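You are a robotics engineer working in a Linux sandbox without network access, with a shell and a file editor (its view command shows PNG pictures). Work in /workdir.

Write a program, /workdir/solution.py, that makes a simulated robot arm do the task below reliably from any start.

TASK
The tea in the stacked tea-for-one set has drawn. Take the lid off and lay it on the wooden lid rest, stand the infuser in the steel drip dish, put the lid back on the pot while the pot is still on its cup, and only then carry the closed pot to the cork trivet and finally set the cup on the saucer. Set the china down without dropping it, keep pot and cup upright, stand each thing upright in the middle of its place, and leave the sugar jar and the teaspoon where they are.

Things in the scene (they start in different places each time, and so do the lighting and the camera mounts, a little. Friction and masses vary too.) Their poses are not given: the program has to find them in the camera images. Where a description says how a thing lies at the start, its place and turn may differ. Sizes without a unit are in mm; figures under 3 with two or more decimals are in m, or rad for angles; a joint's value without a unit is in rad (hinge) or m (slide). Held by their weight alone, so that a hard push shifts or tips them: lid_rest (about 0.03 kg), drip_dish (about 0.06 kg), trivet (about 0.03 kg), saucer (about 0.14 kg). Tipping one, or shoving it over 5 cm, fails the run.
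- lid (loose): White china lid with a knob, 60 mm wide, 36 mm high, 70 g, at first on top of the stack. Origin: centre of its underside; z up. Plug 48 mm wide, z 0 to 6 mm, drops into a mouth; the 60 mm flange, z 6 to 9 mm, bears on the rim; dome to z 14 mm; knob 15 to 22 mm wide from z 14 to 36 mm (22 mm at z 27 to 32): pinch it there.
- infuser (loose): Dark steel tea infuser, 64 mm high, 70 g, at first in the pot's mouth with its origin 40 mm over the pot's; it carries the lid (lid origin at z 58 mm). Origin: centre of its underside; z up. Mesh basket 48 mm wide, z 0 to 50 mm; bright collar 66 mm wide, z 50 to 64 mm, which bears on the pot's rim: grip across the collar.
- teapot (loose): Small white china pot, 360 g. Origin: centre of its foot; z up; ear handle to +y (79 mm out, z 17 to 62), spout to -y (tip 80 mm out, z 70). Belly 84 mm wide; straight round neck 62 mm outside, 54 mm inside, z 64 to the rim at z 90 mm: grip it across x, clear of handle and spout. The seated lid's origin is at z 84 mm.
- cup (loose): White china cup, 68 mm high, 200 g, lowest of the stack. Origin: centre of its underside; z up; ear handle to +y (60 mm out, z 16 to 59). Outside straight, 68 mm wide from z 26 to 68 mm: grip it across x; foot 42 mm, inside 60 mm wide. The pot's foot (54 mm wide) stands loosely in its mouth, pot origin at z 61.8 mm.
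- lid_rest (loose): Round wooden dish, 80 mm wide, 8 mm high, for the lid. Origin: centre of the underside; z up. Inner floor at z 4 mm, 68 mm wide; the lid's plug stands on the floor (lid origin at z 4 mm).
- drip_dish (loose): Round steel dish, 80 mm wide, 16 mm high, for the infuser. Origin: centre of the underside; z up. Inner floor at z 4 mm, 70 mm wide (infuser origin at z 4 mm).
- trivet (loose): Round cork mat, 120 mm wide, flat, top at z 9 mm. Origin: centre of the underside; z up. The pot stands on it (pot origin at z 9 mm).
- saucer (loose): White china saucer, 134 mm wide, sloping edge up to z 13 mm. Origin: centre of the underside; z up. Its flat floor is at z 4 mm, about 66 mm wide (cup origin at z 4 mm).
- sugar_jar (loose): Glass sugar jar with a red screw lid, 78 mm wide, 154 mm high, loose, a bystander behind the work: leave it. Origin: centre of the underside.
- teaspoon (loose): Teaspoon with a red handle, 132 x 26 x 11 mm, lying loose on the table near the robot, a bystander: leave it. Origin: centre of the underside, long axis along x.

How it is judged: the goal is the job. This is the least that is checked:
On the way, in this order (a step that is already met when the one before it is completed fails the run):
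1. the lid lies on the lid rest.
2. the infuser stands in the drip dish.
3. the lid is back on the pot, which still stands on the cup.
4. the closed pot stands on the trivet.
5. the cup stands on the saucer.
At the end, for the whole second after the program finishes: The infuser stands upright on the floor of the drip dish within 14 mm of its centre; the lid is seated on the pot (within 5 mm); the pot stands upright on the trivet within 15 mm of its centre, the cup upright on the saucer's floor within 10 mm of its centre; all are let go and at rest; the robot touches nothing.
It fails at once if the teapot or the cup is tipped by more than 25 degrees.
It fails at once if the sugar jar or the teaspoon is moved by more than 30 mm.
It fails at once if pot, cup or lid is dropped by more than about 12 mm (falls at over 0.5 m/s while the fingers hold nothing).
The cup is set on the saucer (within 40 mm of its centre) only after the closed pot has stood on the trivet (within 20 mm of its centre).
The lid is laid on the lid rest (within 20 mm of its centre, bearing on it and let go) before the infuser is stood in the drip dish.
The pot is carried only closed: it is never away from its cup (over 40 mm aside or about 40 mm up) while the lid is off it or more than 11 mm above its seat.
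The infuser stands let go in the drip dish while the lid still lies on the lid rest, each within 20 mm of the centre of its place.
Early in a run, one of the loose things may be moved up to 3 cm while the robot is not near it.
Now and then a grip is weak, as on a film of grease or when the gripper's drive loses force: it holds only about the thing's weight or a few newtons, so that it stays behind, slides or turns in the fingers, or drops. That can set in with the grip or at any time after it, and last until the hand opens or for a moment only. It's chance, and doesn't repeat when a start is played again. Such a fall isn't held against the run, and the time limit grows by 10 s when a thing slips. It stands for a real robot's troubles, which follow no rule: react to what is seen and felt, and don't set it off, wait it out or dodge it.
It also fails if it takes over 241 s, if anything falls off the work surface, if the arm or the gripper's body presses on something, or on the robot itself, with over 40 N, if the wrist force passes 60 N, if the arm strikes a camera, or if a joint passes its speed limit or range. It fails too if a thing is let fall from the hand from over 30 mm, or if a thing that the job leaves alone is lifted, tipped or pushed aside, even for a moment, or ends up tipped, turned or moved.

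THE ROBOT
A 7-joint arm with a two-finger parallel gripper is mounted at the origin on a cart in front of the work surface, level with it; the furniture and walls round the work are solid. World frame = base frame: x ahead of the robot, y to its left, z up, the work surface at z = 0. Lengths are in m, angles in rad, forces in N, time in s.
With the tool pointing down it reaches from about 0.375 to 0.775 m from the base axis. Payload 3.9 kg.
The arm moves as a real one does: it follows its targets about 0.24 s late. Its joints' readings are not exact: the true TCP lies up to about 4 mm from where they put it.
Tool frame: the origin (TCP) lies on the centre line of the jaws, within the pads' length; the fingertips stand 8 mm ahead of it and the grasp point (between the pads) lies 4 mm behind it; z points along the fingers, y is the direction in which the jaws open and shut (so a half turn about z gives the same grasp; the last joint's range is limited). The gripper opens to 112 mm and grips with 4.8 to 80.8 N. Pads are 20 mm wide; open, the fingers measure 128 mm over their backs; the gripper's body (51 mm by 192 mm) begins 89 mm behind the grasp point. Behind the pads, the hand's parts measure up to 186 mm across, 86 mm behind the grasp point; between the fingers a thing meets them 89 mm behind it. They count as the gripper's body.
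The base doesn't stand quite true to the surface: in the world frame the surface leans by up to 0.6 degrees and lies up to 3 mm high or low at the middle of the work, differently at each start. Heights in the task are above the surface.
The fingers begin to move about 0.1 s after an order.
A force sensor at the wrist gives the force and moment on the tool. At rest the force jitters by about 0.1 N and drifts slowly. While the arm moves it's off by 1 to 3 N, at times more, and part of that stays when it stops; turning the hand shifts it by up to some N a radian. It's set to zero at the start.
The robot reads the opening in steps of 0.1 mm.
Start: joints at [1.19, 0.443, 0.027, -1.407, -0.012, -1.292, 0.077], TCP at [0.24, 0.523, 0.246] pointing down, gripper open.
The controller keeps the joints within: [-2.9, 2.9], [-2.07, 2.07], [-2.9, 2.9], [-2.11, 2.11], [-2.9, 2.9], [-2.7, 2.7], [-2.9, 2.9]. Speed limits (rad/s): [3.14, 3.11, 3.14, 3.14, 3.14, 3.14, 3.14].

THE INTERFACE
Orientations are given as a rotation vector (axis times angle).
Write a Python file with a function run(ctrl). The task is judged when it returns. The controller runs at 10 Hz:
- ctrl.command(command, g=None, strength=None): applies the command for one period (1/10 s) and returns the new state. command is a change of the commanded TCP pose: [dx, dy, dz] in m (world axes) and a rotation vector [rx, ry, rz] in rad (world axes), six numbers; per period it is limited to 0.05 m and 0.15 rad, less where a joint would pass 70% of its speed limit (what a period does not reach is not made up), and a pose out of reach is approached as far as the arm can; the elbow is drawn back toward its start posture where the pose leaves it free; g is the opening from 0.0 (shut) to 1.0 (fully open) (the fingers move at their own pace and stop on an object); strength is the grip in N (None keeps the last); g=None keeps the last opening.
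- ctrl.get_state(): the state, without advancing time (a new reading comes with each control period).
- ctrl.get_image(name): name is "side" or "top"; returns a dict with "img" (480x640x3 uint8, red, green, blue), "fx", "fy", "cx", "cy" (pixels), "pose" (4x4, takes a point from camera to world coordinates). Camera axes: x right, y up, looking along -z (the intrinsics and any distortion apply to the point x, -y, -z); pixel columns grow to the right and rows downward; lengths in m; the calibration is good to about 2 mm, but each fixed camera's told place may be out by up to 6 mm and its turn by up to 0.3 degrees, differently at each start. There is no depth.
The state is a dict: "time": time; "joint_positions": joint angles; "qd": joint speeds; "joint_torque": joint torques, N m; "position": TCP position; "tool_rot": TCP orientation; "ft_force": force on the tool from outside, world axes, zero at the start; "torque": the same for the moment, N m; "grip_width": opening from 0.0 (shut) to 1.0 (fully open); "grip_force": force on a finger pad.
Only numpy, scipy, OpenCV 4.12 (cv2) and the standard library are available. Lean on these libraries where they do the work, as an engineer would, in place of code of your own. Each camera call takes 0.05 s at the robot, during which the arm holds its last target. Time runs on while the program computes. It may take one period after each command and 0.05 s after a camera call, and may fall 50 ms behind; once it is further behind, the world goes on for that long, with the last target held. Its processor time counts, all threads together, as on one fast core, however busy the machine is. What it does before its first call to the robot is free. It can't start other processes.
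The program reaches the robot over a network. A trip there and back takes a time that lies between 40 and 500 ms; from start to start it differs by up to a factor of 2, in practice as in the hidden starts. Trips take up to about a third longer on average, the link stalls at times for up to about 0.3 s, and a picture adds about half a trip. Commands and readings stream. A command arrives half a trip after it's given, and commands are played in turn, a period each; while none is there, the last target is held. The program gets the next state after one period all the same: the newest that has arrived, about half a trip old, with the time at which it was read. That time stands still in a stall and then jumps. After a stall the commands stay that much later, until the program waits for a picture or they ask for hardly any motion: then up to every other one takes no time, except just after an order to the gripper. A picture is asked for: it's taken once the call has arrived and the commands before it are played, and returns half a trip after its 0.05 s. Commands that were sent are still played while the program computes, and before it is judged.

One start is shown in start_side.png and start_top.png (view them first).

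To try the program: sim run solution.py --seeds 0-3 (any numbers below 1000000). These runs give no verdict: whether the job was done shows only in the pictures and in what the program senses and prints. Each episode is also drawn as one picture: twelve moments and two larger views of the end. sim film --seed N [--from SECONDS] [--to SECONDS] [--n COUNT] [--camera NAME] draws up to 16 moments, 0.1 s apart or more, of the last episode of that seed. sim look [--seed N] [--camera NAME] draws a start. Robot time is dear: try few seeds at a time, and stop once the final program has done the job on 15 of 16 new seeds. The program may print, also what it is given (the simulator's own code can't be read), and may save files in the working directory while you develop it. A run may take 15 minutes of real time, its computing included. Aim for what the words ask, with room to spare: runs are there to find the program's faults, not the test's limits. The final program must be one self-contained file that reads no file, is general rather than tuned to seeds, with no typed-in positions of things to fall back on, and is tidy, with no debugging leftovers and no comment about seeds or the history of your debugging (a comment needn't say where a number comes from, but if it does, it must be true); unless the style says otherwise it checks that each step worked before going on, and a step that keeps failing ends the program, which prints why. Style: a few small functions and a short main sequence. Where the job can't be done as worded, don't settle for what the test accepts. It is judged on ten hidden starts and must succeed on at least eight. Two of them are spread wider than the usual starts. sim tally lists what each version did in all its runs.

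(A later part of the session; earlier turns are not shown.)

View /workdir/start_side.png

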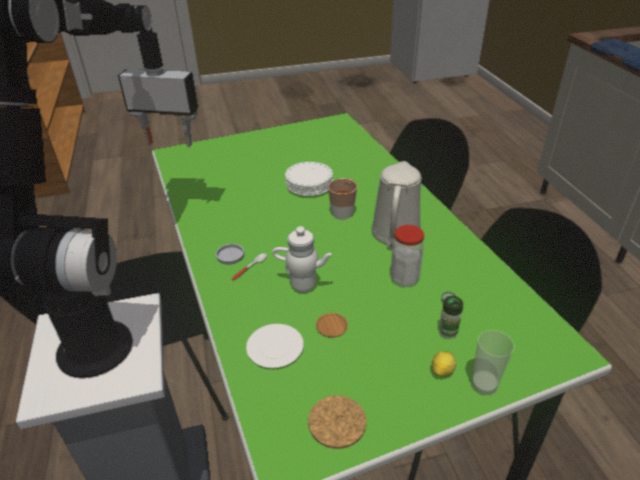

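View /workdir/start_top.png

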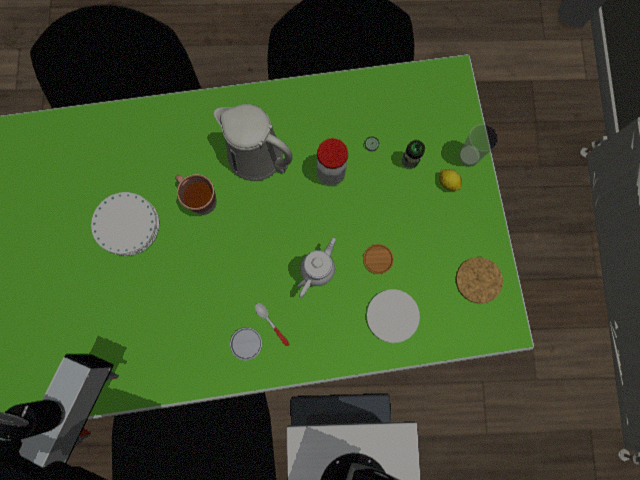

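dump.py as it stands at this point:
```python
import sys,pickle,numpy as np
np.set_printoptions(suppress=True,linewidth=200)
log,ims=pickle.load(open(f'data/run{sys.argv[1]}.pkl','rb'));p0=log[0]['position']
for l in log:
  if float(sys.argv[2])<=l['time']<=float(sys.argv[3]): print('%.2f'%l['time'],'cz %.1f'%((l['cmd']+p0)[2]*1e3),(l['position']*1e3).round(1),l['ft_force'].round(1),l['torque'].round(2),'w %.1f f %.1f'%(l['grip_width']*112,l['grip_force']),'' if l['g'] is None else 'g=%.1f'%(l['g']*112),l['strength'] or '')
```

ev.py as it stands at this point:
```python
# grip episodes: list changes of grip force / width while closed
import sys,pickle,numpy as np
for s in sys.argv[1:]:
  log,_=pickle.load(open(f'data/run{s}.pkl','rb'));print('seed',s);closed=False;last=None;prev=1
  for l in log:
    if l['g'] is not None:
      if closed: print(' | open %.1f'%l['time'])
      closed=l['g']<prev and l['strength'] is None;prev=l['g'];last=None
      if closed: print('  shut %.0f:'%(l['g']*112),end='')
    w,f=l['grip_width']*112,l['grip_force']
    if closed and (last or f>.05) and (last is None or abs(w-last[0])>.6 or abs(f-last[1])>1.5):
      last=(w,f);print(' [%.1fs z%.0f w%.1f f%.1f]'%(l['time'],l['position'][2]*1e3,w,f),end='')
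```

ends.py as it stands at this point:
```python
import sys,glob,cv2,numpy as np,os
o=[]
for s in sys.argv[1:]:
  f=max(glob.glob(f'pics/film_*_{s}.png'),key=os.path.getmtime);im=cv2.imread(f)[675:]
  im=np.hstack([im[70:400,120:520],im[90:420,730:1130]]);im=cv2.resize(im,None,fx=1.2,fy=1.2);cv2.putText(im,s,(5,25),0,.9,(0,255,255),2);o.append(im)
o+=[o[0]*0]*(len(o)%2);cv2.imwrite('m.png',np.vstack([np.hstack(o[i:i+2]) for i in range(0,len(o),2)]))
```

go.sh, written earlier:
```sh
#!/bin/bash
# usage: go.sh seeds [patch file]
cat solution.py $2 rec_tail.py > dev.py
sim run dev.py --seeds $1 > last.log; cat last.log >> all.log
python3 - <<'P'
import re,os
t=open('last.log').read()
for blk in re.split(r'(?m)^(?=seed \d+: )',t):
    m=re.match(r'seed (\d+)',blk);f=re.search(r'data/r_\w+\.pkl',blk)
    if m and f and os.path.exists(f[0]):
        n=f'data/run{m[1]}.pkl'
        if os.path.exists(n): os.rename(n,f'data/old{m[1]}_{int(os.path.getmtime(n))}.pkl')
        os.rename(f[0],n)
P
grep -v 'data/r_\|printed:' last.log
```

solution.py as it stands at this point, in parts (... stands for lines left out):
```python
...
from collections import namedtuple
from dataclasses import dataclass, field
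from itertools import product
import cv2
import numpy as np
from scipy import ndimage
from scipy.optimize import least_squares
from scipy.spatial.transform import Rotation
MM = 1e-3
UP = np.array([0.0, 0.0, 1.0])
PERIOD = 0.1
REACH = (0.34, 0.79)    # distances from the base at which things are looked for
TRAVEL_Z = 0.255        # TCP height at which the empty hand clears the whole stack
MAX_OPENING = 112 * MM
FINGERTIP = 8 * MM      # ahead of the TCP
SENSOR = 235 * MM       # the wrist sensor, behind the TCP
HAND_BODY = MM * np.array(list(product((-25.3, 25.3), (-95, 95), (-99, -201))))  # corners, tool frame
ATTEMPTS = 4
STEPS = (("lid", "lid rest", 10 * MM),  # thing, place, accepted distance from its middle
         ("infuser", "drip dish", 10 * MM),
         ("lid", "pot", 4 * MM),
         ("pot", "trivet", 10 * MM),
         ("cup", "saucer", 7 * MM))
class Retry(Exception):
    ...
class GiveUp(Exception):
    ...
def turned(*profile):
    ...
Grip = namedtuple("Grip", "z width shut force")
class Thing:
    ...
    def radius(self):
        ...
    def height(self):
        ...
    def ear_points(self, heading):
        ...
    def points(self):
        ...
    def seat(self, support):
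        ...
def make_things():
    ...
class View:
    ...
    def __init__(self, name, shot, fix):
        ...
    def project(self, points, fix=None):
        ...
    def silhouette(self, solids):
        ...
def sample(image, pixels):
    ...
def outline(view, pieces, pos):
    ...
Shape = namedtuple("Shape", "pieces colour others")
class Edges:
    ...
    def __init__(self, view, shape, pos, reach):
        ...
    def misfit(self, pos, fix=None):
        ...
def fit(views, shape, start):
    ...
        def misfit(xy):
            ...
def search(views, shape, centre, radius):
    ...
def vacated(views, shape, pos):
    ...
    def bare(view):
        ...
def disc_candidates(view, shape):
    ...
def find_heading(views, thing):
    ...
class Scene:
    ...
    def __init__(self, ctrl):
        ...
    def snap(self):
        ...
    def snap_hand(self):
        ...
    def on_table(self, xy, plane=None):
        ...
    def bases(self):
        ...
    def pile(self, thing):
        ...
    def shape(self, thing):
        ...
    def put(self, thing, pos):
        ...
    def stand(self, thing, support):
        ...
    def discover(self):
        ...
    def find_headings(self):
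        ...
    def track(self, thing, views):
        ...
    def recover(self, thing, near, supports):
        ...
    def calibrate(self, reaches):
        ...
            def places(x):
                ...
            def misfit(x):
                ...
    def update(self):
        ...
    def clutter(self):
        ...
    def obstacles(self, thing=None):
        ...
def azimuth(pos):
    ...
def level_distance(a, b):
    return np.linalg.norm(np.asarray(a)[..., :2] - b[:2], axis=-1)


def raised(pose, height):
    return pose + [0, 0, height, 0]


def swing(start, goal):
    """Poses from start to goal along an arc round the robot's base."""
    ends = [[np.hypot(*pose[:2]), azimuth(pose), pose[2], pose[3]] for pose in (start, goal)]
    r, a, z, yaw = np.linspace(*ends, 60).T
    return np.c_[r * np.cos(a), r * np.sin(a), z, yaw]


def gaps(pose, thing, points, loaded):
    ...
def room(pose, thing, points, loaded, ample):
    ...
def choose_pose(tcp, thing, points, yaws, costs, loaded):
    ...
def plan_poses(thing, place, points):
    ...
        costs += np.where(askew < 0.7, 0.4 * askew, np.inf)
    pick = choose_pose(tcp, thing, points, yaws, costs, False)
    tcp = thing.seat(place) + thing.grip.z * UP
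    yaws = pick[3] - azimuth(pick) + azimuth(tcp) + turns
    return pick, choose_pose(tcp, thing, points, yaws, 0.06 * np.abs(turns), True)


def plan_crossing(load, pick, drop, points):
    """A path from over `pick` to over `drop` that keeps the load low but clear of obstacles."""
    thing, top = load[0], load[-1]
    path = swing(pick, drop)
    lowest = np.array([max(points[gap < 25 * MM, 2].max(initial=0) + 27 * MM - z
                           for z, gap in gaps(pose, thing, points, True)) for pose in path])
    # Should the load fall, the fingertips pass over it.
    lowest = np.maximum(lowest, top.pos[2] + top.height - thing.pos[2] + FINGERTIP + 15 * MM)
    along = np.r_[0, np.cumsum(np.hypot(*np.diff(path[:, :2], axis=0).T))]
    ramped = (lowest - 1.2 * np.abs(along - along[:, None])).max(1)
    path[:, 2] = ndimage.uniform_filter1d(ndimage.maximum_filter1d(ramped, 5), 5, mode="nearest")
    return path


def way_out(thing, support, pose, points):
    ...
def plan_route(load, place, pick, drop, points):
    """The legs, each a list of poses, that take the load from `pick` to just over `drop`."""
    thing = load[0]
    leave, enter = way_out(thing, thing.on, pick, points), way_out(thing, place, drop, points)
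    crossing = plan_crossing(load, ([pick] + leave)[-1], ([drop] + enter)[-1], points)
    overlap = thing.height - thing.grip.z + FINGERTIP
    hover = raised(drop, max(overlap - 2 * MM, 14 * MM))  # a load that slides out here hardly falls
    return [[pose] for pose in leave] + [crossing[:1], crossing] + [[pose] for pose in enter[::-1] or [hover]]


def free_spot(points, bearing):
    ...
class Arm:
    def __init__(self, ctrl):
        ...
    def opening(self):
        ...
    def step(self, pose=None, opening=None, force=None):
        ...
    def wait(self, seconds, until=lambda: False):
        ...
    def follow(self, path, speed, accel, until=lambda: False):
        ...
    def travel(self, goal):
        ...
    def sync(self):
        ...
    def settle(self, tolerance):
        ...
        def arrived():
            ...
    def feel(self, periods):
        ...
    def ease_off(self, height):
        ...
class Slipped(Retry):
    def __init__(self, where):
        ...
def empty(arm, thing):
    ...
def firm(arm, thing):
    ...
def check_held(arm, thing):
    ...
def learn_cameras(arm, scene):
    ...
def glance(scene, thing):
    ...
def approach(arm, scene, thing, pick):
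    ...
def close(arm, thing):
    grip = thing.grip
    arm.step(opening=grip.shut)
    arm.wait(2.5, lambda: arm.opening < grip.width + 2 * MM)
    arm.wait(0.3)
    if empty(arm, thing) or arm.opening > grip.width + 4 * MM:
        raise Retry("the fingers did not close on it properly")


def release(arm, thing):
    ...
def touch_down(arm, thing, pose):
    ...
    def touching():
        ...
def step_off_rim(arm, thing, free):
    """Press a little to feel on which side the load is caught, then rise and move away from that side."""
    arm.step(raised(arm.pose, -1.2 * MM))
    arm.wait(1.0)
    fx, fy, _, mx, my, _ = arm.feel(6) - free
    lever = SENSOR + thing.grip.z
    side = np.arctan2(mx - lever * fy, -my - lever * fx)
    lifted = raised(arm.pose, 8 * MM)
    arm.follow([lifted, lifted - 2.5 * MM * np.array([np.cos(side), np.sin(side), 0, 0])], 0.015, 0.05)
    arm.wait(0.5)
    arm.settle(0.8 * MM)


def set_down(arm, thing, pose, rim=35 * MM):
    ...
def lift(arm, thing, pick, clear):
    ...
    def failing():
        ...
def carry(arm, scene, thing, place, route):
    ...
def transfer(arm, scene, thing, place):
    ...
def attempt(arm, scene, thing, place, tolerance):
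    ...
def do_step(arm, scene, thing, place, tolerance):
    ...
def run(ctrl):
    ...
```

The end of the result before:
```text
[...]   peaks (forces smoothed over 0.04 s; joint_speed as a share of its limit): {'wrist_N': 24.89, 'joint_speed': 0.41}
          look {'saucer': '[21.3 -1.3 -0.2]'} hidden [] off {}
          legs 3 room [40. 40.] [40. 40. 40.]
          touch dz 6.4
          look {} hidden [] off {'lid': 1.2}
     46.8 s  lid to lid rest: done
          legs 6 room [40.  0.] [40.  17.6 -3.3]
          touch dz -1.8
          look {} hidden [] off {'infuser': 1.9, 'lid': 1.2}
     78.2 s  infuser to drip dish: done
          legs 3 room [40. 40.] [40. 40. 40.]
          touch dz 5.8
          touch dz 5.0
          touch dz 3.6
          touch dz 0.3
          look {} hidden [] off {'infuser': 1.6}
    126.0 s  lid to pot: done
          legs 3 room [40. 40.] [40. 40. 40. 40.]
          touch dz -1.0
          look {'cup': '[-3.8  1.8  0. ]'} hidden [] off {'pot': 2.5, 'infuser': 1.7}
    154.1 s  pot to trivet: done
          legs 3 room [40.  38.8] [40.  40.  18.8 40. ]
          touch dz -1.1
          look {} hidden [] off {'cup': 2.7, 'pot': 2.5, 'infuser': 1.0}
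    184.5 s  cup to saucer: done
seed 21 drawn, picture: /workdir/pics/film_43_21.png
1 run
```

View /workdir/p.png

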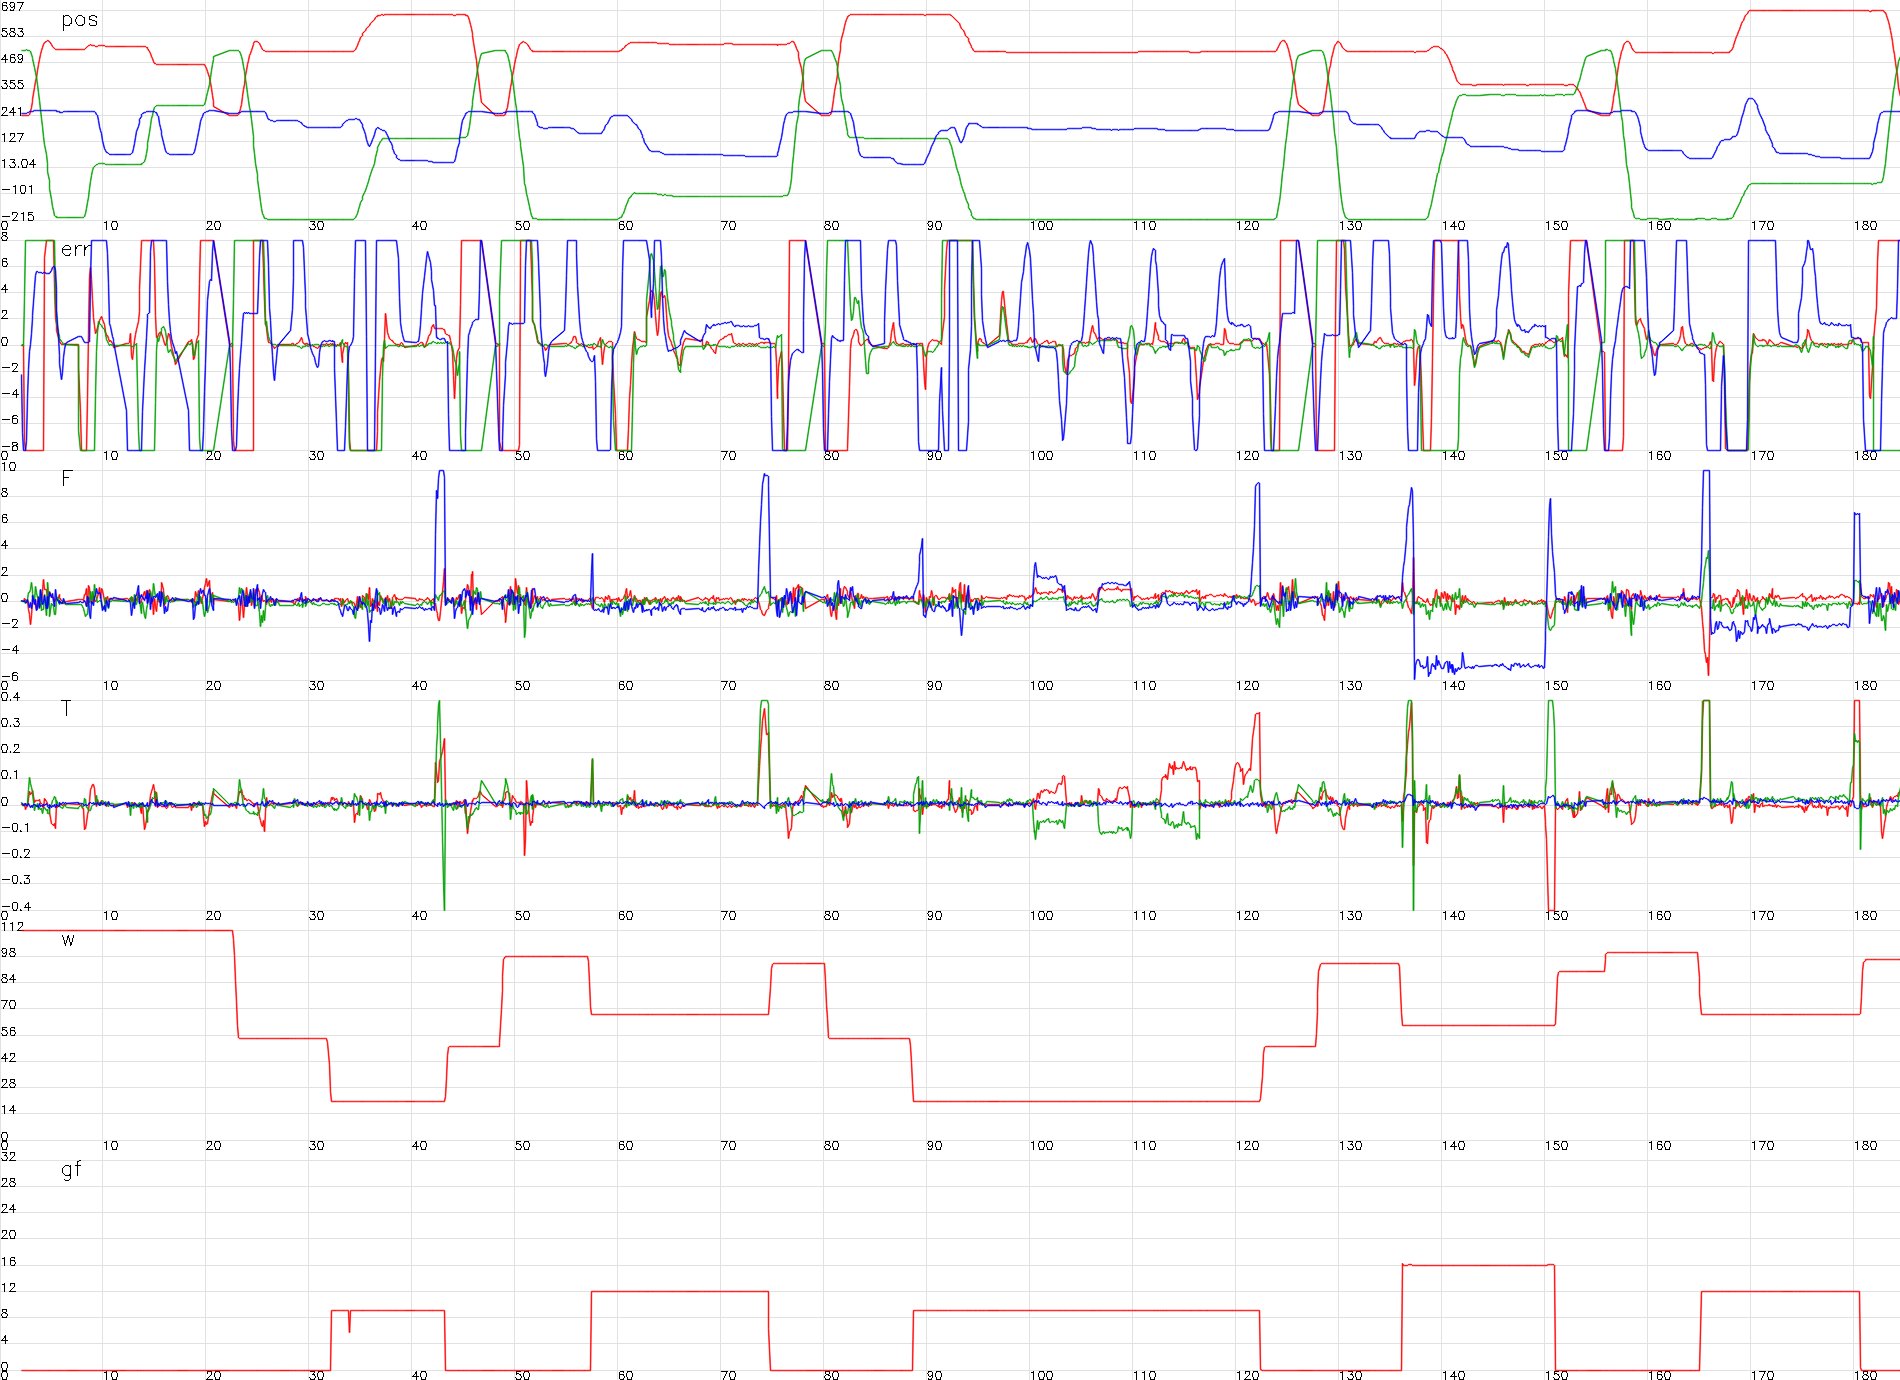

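```bash
cd /workdir; python3 dump.py 21 163.4 166.3| cut -c1-110; python3 dump.py 21 96 121 | awk 'NR%7==0' | cut -c1-100
```

```text
163.48 cz 52.6 [ 513.1 -210.9   75.1] [ 1.  -0.3  0.7] [0.   0.02 0.  ] w 100.0 f 0.0  
163.58 cz 51.7 [ 512.7 -210.7   69.4] [ 0.4 -0.1  0.1] [0.   0.01 0.02] w 100.0 f 0.0  
163.68 cz 51.7 [ 512.5 -210.7   64.5] [ 0.2 -0.3  0.2] [0.01 0.02 0.01] w 100.0 f 0.0  
163.79 cz 51.7 [ 512.5 -210.6   60.1] [ 0.1 -0.3  0.1] [0.01 0.01 0.02] w 100.0 f 0.0  
163.88 cz 51.7 [ 512.4 -210.6   57.4] [ 0.3 -0.4  0. ] [0.   0.01 0.01] w 100.0 f 0.0  
163.97 cz 51.7 [ 512.4 -210.6   55. ] [ 0.  -0.3 -0.1] [0.01 0.   0.02] w 100.0 f 0.0  
164.08 cz 51.7 [ 512.4 -210.6   53.4] [ 0.2 -0.3  0.1] [0.01 0.01 0.02] w 100.0 f 0.0  
164.18 cz 51.7 [ 512.5 -210.6   52.7] [ 0.2 -0.4  0.2] [0.   0.01 0.01] w 100.0 f 0.0  
164.28 cz 51.7 [ 512.5 -210.6   52.3] [ 0.1 -0.5  0.4] [0.   0.01 0.02] w 100.0 f 0.0  
164.37 cz 51.7 [ 512.5 -210.7   52.2] [ 0.2 -0.3  0.2] [0.01 0.01 0.01] w 100.0 f 0.0  
164.47 cz 51.7 [ 512.4 -210.6   52. ] [ 0.2 -0.4  0.3] [0.01 0.02 0.02] w 100.0 f 0.0 g=60.0 
164.57 cz 51.7 [ 512.4 -210.6   51.8] [ 0.2 -0.4  0.4] [0.01 0.01 0.01] w 100.0 f 0.0  
164.69 cz 51.7 [ 512.4 -210.6   51.6] [ 0.2 -0.2  0.2] [0.   0.   0.02] w 100.0 f 0.0  
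164.75 cz 51.7 [ 512.3 -210.6   51.6] [ 0.1 -0.3  0.2] [0.01 0.01 0.01] w 100.0 f 0.0  
164.81 cz 51.7 [ 512.2 -210.6   51.4] [ 0.2 -0.4  0.3] [-0.    0.01  0.01] w 100.0 f 0.0  
164.97 cz 51.7 [ 512.2 -210.5   51.3] [ 0.3 -0.4  0.3] [0.01 0.01 0.01] w 86.4 f 0.0  
165.04 cz 51.7 [ 512.1 -210.5   51.2] [ 0.2 -0.5  0.3] [0.01 0.01 0.02] w 78.4 f 0.0  
165.18 cz 51.7 [ 512.1 -210.5   51. ] [-0.5 -0.   2.9] [0.12 0.14 0.02] w 67.1 f 11.9  
165.28 cz 51.7 [ 512.1 -210.6   51. ] [-1.5  0.8  7.1] [0.32 0.39 0.02] w 67.1 f 11.9  
165.36 cz 51.7 [ 512.1 -210.6   51. ] [-2.4  1.5 10.1] [0.49 0.6  0.03] w 67.1 f 11.9  
165.48 cz 51.7 [ 512.2 -210.5   51. ] [-3.8  2.4 14.9] [0.72 0.91 0.03] w 67.1 f 11.9  
165.58 cz 54.0 [ 512.2 -210.6   50.9] [-4.1  2.8 17.7] [0.76 0.99 0.03] w 67.1 f 11.9  
165.68 cz 58.5 [ 512.3 -210.6   50.9] [-4.7  3.3 20.3] [0.92 1.15 0.03] w 67.1 f 11.9  
165.79 cz 65.2 [ 512.3 -210.7   50.9] [-4.3  3.2 21.7] [0.94 1.03 0.02] w 67.1 f 11.9  
165.88 cz 74.3 [ 512.4 -210.7   50.9] [-5.6  3.9 24.3] [1.1  1.37 0.02] w 67.1 f 11.9  
165.97 cz 83.3 [ 512.5 -210.8   50.9] [-3.1  2.2 14.5] [0.62 0.78 0.01] w 67.1 f 11.9  
166.07 cz 92.3 [ 512.7 -210.8   51.1] [ 0.2 -0.5 -1.3] [0.01 0.02 0.01] w 67.1 f 11.9  
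166.18 cz 101.3 [ 512.4 -210.6   52.6] [ 0.3 -0.5 -2.5] [-0.01 -0.01  0.01] w 67.1 f 11.9  
166.29 cz 110.3 [ 509.7 -209.7   58.3] [ 0.2 -0.5 -2.3] [-0.01  0.02  0.02] w 67.1 f 11.9  
97.64 cz 186.6 [ 514.6 -213.1  186.9] [ 0.3 -0.2 -0.5] [0.   0.01 0.01] w 20.5 f 9.0  
98.33 cz 186.6 [ 512.3 -214.8  186.9] [ 0.4 -0.1 -0.5] [-0.    0.01 -0.  ] w 20.5 f 9.0  
98.99 cz 184.4 [ 512.4 -214.8  187. ] [ 0.4 -0.1 -0.5] [0.   0.01 0.  ] w 20.5 f 9.0  
99.73 cz 177.0 [ 512.5 -214.9  184.7] [ 0.3 -0.1 -0.4] [0.   0.02 0.01] w 20.5 f 9.0  
100.45 cz 177.4 [ 512.8 -214.9  177.6] [ 0.8 -0.   2.5] [ 0.   -0.1   0.01] w 20.5 f 9.0  
101.12 cz 176.2 [ 512.4 -214.8  176.1] [0.6 0.2 1.8] [ 0.06 -0.07  0.  ] w 20.5 f 9.0  
101.84 cz 176.2 [ 512.4 -214.8  176. ] [0.5 0.2 1.6] [ 0.06 -0.05  0.01] w 20.5 f 9.0  
102.47 cz 176.2 [ 512.5 -214.9  176. ] [0.7 0.2 2. ] [ 0.05 -0.06  0.01] w 20.5 f 9.0  
103.21 cz 184.2 [ 512.3 -214.8  176.9] [0.7 0.3 0.8] [ 0.11 -0.06 -0.  ] w 20.5 f 9.0  
103.94 cz 184.2 [ 511.7 -214.2  184.2] [ 0.3 -0.3 -0.6] [ 0.  0. -0.] w 20.5 f 9.0  
104.63 cz 184.2 [ 512.4 -212.7  184.6] [ 0.3 -0.2 -0.7] [0.01 0.   0.01] w 20.5 f 9.0  
105.33 cz 182.1 [ 512.7 -212.3  184.6] [ 0.2 -0.2 -0.5] [0.   0.02 0.  ] w 20.5 f 9.0  
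106.04 cz 176.4 [ 514.  -212.2  184. ] [ 0.6 -0.3 -0.7] [ 0.   -0.01  0.  ] w 20.5 f 9.0  
106.72 cz 176.6 [ 513.1 -211.9  176.9] [0.9 0.1 0.9] [ 0.05 -0.1   0.01] w 20.5 f 9.0  
107.44 cz 175.4 [ 512.9 -211.9  175.9] [ 0.9 -0.   1.4] [ 0.02 -0.1   0.01] w 20.5 f 9.0  
108.12 cz 175.4 [ 512.9 -211.8  175.9] [ 0.9 -0.1  1.3] [ 0.02 -0.1   0.01] w 20.5 f 9.0  
108.77 cz 175.4 [ 512.7 -212.5  175.9] [0.9 0.1 1.3] [ 0.07 -0.09  0.01] w 20.5 f 9.0  
109.51 cz 183.4 [ 512.7 -212.5  175.9] [0.9 0.2 1.3] [ 0.06 -0.09  0.  ] w 20.5 f 9.0  
110.18 cz 183.4 [ 513.1 -213.4  182.4] [ 0.3 -0.3 -0.4] [-0.01  0.   -0.  ] w 20.5 f 9.0  
110.94 cz 183.4 [ 514.9 -213.2  183.7] [ 0.2 -0.1 -0.5] [ 0.01  0.01 -0.  ] w 20.5 f 9.0  
111.64 cz 178.9 [ 514.9 -213.2  183.7] [ 0.2 -0.3 -0.4] [0.   0.01 0.  ] w 20.5 f 9.0  
112.30 cz 175.8 [ 515.9 -213.7  181.9] [ 0.3  0.1 -0.2] [0.01 0.02 0.  ] w 20.5 f 9.0  
113.04 cz 174.5 [ 515.  -213.4  176. ] [0.6 0.4 0.6] [ 0.11 -0.05  0.01] w 20.5 f 9.0  
113.74 cz 174.0 [ 514.9 -213.3  174.8] [ 0.7  0.5 -0.2] [ 0.14 -0.07  0.  ] w 20.5 f 9.0  
114.44 cz 174.0 [ 515.  -213.   174.7] [ 0.6  0.4 -0.2] [ 0.14 -0.07  0.  ] w 20.5 f 9.0  
115.13 cz 174.0 [ 515.  -213.1  174.5] [ 0.7  0.4 -0.1] [ 0.14 -0.06 -0.  ] w 20.5 f 9.0  
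115.83 cz 179.3 [ 514.6 -213.5  173.9] [ 0.7  0.3 -0.1] [ 0.14 -0.08  0.  ] w 20.5 f 9.0  
116.51 cz 182.0 [ 514.  -213.3  178.5] [-0.1 -0.5 -0.3] [-0.02  0.02  0.  ] w 20.5 f 9.0  
117.08 cz 182.0 [ 516.8 -213.9  182.7] [ 0.4 -0.1 -0.5] [ 0.    0.01 -0.  ] w 20.5 f 9.0  
117.89 cz 182.0 [ 517.4 -213.1  182.7] [ 0.4 -0.2 -0.7] [ 0.01 -0.    0.  ] w 20.5 f 9.0  
118.64 cz 176.6 [ 517.3 -213.3  182.7] [ 0.4 -0.1 -0.6] [ 0.01  0.01 -0.  ] w 20.5 f 9.0  
119.32 cz 175.2 [ 517.5 -213.4  177.1] [ 0.3 -0.3 -0.4] [ 0.02  0.01 -0.  ] w 20.5 f 9.0  
120.03 cz 173.9 [ 517.3 -213.3  175.3] [ 0.5  0.2 -0.2] [ 0.16  0.   -0.  ] w 20.5 f 9.0  
120.73 cz 172.5 [ 517.6 -212.5  173.9] [ 0.2  0.3 -0.4] [ 0.08  0.02 -0.01] w 20.5 f 9.0
```

```bash
cd /workdir; python3 - <<'E'
t=open('solution.py').read()
def rep(a,b):
    global t
    assert t.count(a)==1,a
    t=t.replace(a,b)
def between(a,b,new):
    global t
    t=t[:t.index(a)]+new+t[t.index(b):]
between("def swing(","def gaps(",'''def swing(start, goal, bow=0.0):
    """Poses from start to goal along an arc round the robot's base, bowed outward by `bow`."""
    ends = [[np.hypot(*pose[:2]), azimuth(pose), pose[2], pose[3]] for pose in (start, goal)]
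    r, a, z, yaw = np.linspace(*ends, 60).T
    r = np.clip(r + bow * np.sin(np.linspace(0, np.pi, 60)), np.minimum(r, 0.43), np.maximum(r, 0.68))
    return np.c_[r * np.cos(a), r * np.sin(a), z, yaw]


''')
rep("def plan_crossing(load, pick, drop, points):\n    \"\"\"A path from over `pick` to over `drop` that keeps the load low but clear of obstacles.\"\"\"","def plan_heights(load, path, points):\n    \"\"\"The path at heights that keep the load low but clear of obstacles.\"\"\"")
rep("    path = swing(pick, drop)\n","")
rep('''    crossing = plan_crossing(load, ([pick] + leave)[-1], ([drop] + enter)[-1], points)
''','''    start, goal = ([pick] + leave)[-1], ([drop] + enter)[-1]
    bows = np.array([0, -0.15, 0.15, -0.3, 0.3]) * level_distance(start, goal)
    crossing = min((plan_heights(load, swing(start, goal, bow), points) for bow in bows),
                   key=lambda path: path[:, 2].mean() + np.linalg.norm(np.diff(path[:, :3], axis=0), axis=1).sum() / 2)
''')
rep("    arm.step(opening=grip.shut)\n","    arm.step(raised(arm.pose, 1.5 * MM), grip.shut)  # the arm tends to sink on after a descent\n")
rep("lifted - 2.5 * MM *","lifted - 3 * MM *")
open('solution.py','w').write(t)
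E
./go.sh 200-205; python3 ev.py 200 201 202 203 204 205; python3 ends.py 200 201 202 203 204 205
```

View /workdir/m.png

```text
seed 200: ran (205.19 s, 3.41 s of it while the program computed)
  peaks (forces smoothed over 0.04 s; joint_speed as a share of its limit): {'wrist_N': 9.35, 'joint_speed': 0.38}
          look {'drip dish': '[  9.1 -27.9   0. ]'} hidden [] off {}
          legs 3 room [40. 40.] [40. 40. 40.]
          look {} hidden [] off {}
     39.0 s  lid to lid rest: it slipped from the fingers
          legs 3 room [40. 40.] [40. 40. 40.]
          touch dz 1.5
          look {'lid': '[15.7  5.9  2.7]'} hidden [] off {'lid': 14.8}
     65.5 s  lid to lid rest: it does not stand in the middle of its place
          legs 3 room [40. 40.] [40. 40. 40.]
          touch dz -1.9
          look {} hidden [] off {'lid': 1.6}
     91.2 s  lid to lid rest: done
          legs 3 room [40.  0.] [40. 40. 40.]
          touch dz -2.6
          look {} hidden [] off {'infuser': 0.7, 'lid': 1.5}
    120.5 s  infuser to drip dish: done
          legs 3 room [40. 40.] [40. 40. 40.]
          touch dz -0.7
          look {} hidden [] off {'infuser': 0.7}
    147.7 s  lid to pot: done
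          legs 3 room [40. 40.] [40. 40. 40. 40.]
          touch dz 4.2
          look {} hidden [] off {'pot': 2.0, 'infuser': 0.8}
    174.8 s  pot to trivet: done
          legs 3 room [40. 40.] [40. 40. 40. 40.]
          touch dz -0.6
          look {} hidden [] off {'cup': 2.2, 'pot': 1.9, 'infuser': 0.8}
    202.5 s  cup to saucer: done
seed 201: ran (149.93 s, 2.57 s of it while the program computed)
  peaks (forces smoothed over 0.04 s; joint_speed as a share of its limit): {'wrist_N': 19.66, 'joint_speed': 0.42}
          look {'drip dish': '[-19.6   8.3  -0.6]'} hidden [] off {}
          legs 3 room [40. 40.] [40. 40. 40.]
          touch dz 1.2
          look {} hidden [] off {'lid': 2.2}
     45.5 s  lid to lid rest: done
          legs 3 room [40.  0.] [40. 40. 40.]
          touch dz 0.8
          look {} hidden [] off {'infuser': 1.3, 'lid': 1.8}
     72.6 s  infuser to drip dish: done
          legs 3 room [40. 40.] [40. 40. 40.]
          touch dz -1.3
          look {} hidden [] off {'infuser': 1.3}
     99.6 s  lid to pot: done
          legs 3 room [40. 40.] [40. 40. 40. 40.]
          touch dz 0.9
          look {} hidden [] off {'pot': 0.4, 'infuser': 1.3}
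    123.9 s  pot to trivet: done
          legs 3 room [40. 40.] [40. 40. 39. 40.]
          touch dz 4.0
          look {'cup': '[-3.4  0.   0. ]'} hidden [] off {'cup': 3.3, 'pot': 0.4, 'infuser': 1.2}
    147.5 s  cup to saucer: done
seed 202: ran (143.59 s, 2.58 s of it while the program computed)
  peaks (forces smoothed over 0.04 s; joint_speed as a share of its limit): {'wrist_N': 19.49, 'joint_speed': 0.37}
          look {'saucer': '[-25.5  13.1   0.2]'} hidden [] off {}
          legs 3 room [40. 40.] [40. 40. 40.]
          touch dz -0.3
          look {} hidden [] off {'lid': 1.0}
     45.2 s  lid to lid rest: done
          legs 3 room [40.  0.] [40.  40.  39.4]
          touch dz -1.0
          look {} hidden [] off {'infuser': 0.7, 'lid': 1.1}
     68.4 s  infuser to drip dish: done
          legs 3 room [40. 40.] [40. 40. 40.]
          touch dz -2.0
          look {} hidden [] off {'infuser': 0.6}
     95.3 s  lid to pot: done
          legs 3 room [40. 40.] [40. 40. 40. 40.]
          touch dz 5.7
          look {} hidden [] off {'pot': 0.4, 'infuser': 0.4}
    116.3 s  pot to trivet: done
          legs 3 room [40. 40.] [40. 40. 40. 40.]
          touch dz 0.2
          look {} hidden [] off {'cup': 1.0, 'pot': 0.4, 'infuser': 0.4}
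    141.2 s  cup to saucer: done
seed 203: ran (154.17 s, 2.51 s of it while the program computed)
  peaks (forces smoothed over 0.04 s; joint_speed as a share of its limit): {'wrist_N': 14.73, 'joint_speed': 0.28}
          look {'lid rest': '[-15.4  12.8  -0.2]'} hidden [] off {}
          legs 3 room [40. 40.] [40. 40. 40.]
          touch dz -0.5
          look {} hidden [] off {'lid': 0.9}
     45.5 s  lid to lid rest: done
          legs 3 room [40.  0.] [40. 40. 40.]
          touch dz -1.2
          look {} hidden [] off {'infuser': 1.2, 'lid': 0.9}
     70.3 s  infuser to drip dish: done
          legs 3 room [40.  35.2] [40. 40. 40.]
          touch dz -2.1
          look {} hidden [] off {'infuser': 1.3}
     97.7 s  lid to pot: done
          legs 3 room [40. 40.] [40. 40. 40. 40.]
          touch dz -1.4
          look {} hidden [] off {'pot': 1.3, 'infuser': 1.2}
    123.8 s  pot to trivet: done
          legs 3 room [40. 40.] [40. 40. 40. 40.]
          touch dz -0.5
          look {} hidden [] off {'cup': 0.6, 'pot': 1.3, 'infuser': 1.5}
    151.7 s  cup to saucer: done
seed 204: ran (154.02 s, 2.46 s of it while the program computed)
  peaks (forces smoothed over 0.04 s; joint_speed as a share of its limit): {'wrist_N': 14.91, 'joint_speed': 0.42}
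          look {'lid rest': '[  1.1 -20.5   0.1]'} hidden [] off {}
          legs 3 room [40. 40.] [31.5 36.5 18.6]
          touch dz -1.7
          look {} hidden [] off {'lid': 0.8}
     46.4 s  lid to lid rest: done
          legs 3 room [40.  0.] [40. 40. 40.]
          touch dz -0.5
          look {} hidden [] off {'infuser': 0.4, 'lid': 0.8}
     72.5 s  infuser to drip dish: done
          legs 3 room [26.3 35.7] [40. 40. 40.]
          touch dz 0.1
          look {} hidden [] off {'infuser': 0.3}
     97.2 s  lid to pot: done
          legs 3 room [40. 40.] [40. 40. 40. 40.]
          touch dz -1.0
          look {} hidden [] off {'pot': 1.0, 'infuser': 0.2}
    124.1 s  pot to trivet: done
          legs 3 room [40. 40.] [40. 40. 40. 40.]
          touch dz -2.3
          look {} hidden [] off {'cup': 3.4, 'pot': 1.0, 'infuser': 0.3}
    151.4 s  cup to saucer: done
seed 205: ran (152.23 s, 2.38 s of it while the program computed)
  peaks (forces smoothed over 0.04 s; joint_speed as a share of its limit): {'wrist_N': 11.7, 'joint_speed': 0.28}
          look {'saucer': '[-9.8 24.  -0.3]'} hidden [] off {}
          legs 3 room [40. 40.] [40. 40. 40.]
          touch dz -1.7
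          look {} hidden [] off {'lid': 1.7}
     47.0 s  lid to lid rest: done
          legs 3 room [40.  0.] [40. 40. 40.]
          touch dz -1.6
          look {} hidden [] off {'infuser': 0.9, 'lid': 1.7}
     73.1 s  infuser to drip dish: done
          legs 3 room [40. 40.] [40. 40. 40.]
          touch dz 0.0
          look {} hidden [] off {'infuser': 0.9}
     99.2 s  lid to pot: done
          legs 3 room [40. 40.] [40. 40. 40. 40.]
          touch dz 0.1
          look {} hidden [] off {'pot': 0.9, 'infuser': 0.9}
    123.7 s  pot to trivet: done
          legs 3 room [40. 40.] [40. 40. 40. 40.]
          touch dz -0.6
          look {} hidden [] off {'cup': 0.7, 'pot': 0.9, 'infuser': 0.9}
    149.9 s  cup to saucer: done
seed 200 drawn, picture: /workdir/pics/film_49_200.png
seed 201 drawn, picture: /workdir/pics/film_49_201.png
seed 202 drawn, picture: /workdir/pics/film_49_202.png
seed 203 drawn, picture: /workdir/pics/film_49_203.png
seed 204 drawn, picture: /workdir/pics/film_49_204.png
seed 205 drawn, picture: /workdir/pics/film_49_205.png
6 run
seed 200
  shut 10: [32.3s z185 w21.0 f2.9] [32.4s z185 w20.5 f9.0] [34.0s z215 w20.6 f7.3] [34.2s z217 w12.3 f0.0] [34.3s z217 w10.3 f0.0] | open 34.9
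  shut 10: [49.7s z182 w32.3 f0.2] [49.8s z182 w21.0 f3.1] [49.9s z182 w15.9 f7.7] [60.4s z30 w15.9 f9.4] | open 60.8
  shut 10: [76.0s z31 w20.5 f9.0] | open 86.5
  shut 58: [101.8s z157 w65.1 f12.0] | open 116.8
  shut 10: [131.6s z29 w20.5 f9.0] | open 143.6
  shut 60: [159.6s z136 w60.8 f16.1] | open 170.3
  shut 60: [185.3s z50 w66.2 f12.0] | open 199.0
seed 201
  shut 10: [28.0s z184 w20.5 f9.0] | open 41.0
  shut 58: [53.4s z157 w66.5 f12.0] | open 67.9
  shut 10: [82.4s z24 w20.5 f9.0] | open 96.7
  shut 60: [108.3s z135 w61.2 f0.4] [108.4s z135 w60.8 f16.0] | open 120.2
  shut 60: [132.2s z49 w68.0 f1.7] [132.3s z49 w66.6 f12.0] | open 143.3
seed 202
  shut 10: [28.1s z183 w20.5 f9.0] | open 40.7
  shut 58: [53.2s z156 w65.4 f12.0] | open 65.2
  shut 10: [79.1s z25 w20.5 f9.0] | open 92.2
  shut 60: [104.3s z134 w60.9 f4.9] [104.4s z134 w60.8 f16.0] | open 112.6
  shut 60: [125.0s z48 w66.5 f12.0] | open 137.0
seed 203
  shut 10: [29.9s z185 w21.0 f3.0] [30.1s z185 w20.5 f9.0] | open 41.4
  shut 58: [54.3s z159 w66.7 f12.0] | open 66.5
  shut 10: [81.5s z29 w20.5 f9.0] | open 93.9
  shut 60: [108.1s z136 w62.8 f0.9] [108.2s z136 w60.8 f16.0] | open 120.5
  shut 60: [134.5s z50 w66.5 f12.0] | open 146.7
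seed 204
  shut 10: [30.1s z185 w20.5 f9.0] | open 42.5
  shut 58: [56.0s z158 w65.8 f12.0] | open 67.9
  shut 10: [82.0s z31 w20.5 f9.0] | open 93.5
  shut 60: [107.9s z136 w62.8 f1.3] [108.0s z136 w60.8 f16.0] | open 119.8
  shut 60: [133.8s z51 w66.6 f11.9] | open 147.6
seed 205
  shut 10: [30.4s z184 w20.5 f9.0] | open 43.7
  shut 58: [56.7s z157 w64.4 f12.0] | open 69.8
  shut 10: [81.5s z29 w20.5 f9.0] | open 95.0
  shut 60: [108.7s z134 w61.2 f2.8] [108.7s z134 w60.9 f16.0] | open 119.8
  shut 60: [134.1s z48 w66.2 f12.0] | open 146.1
```

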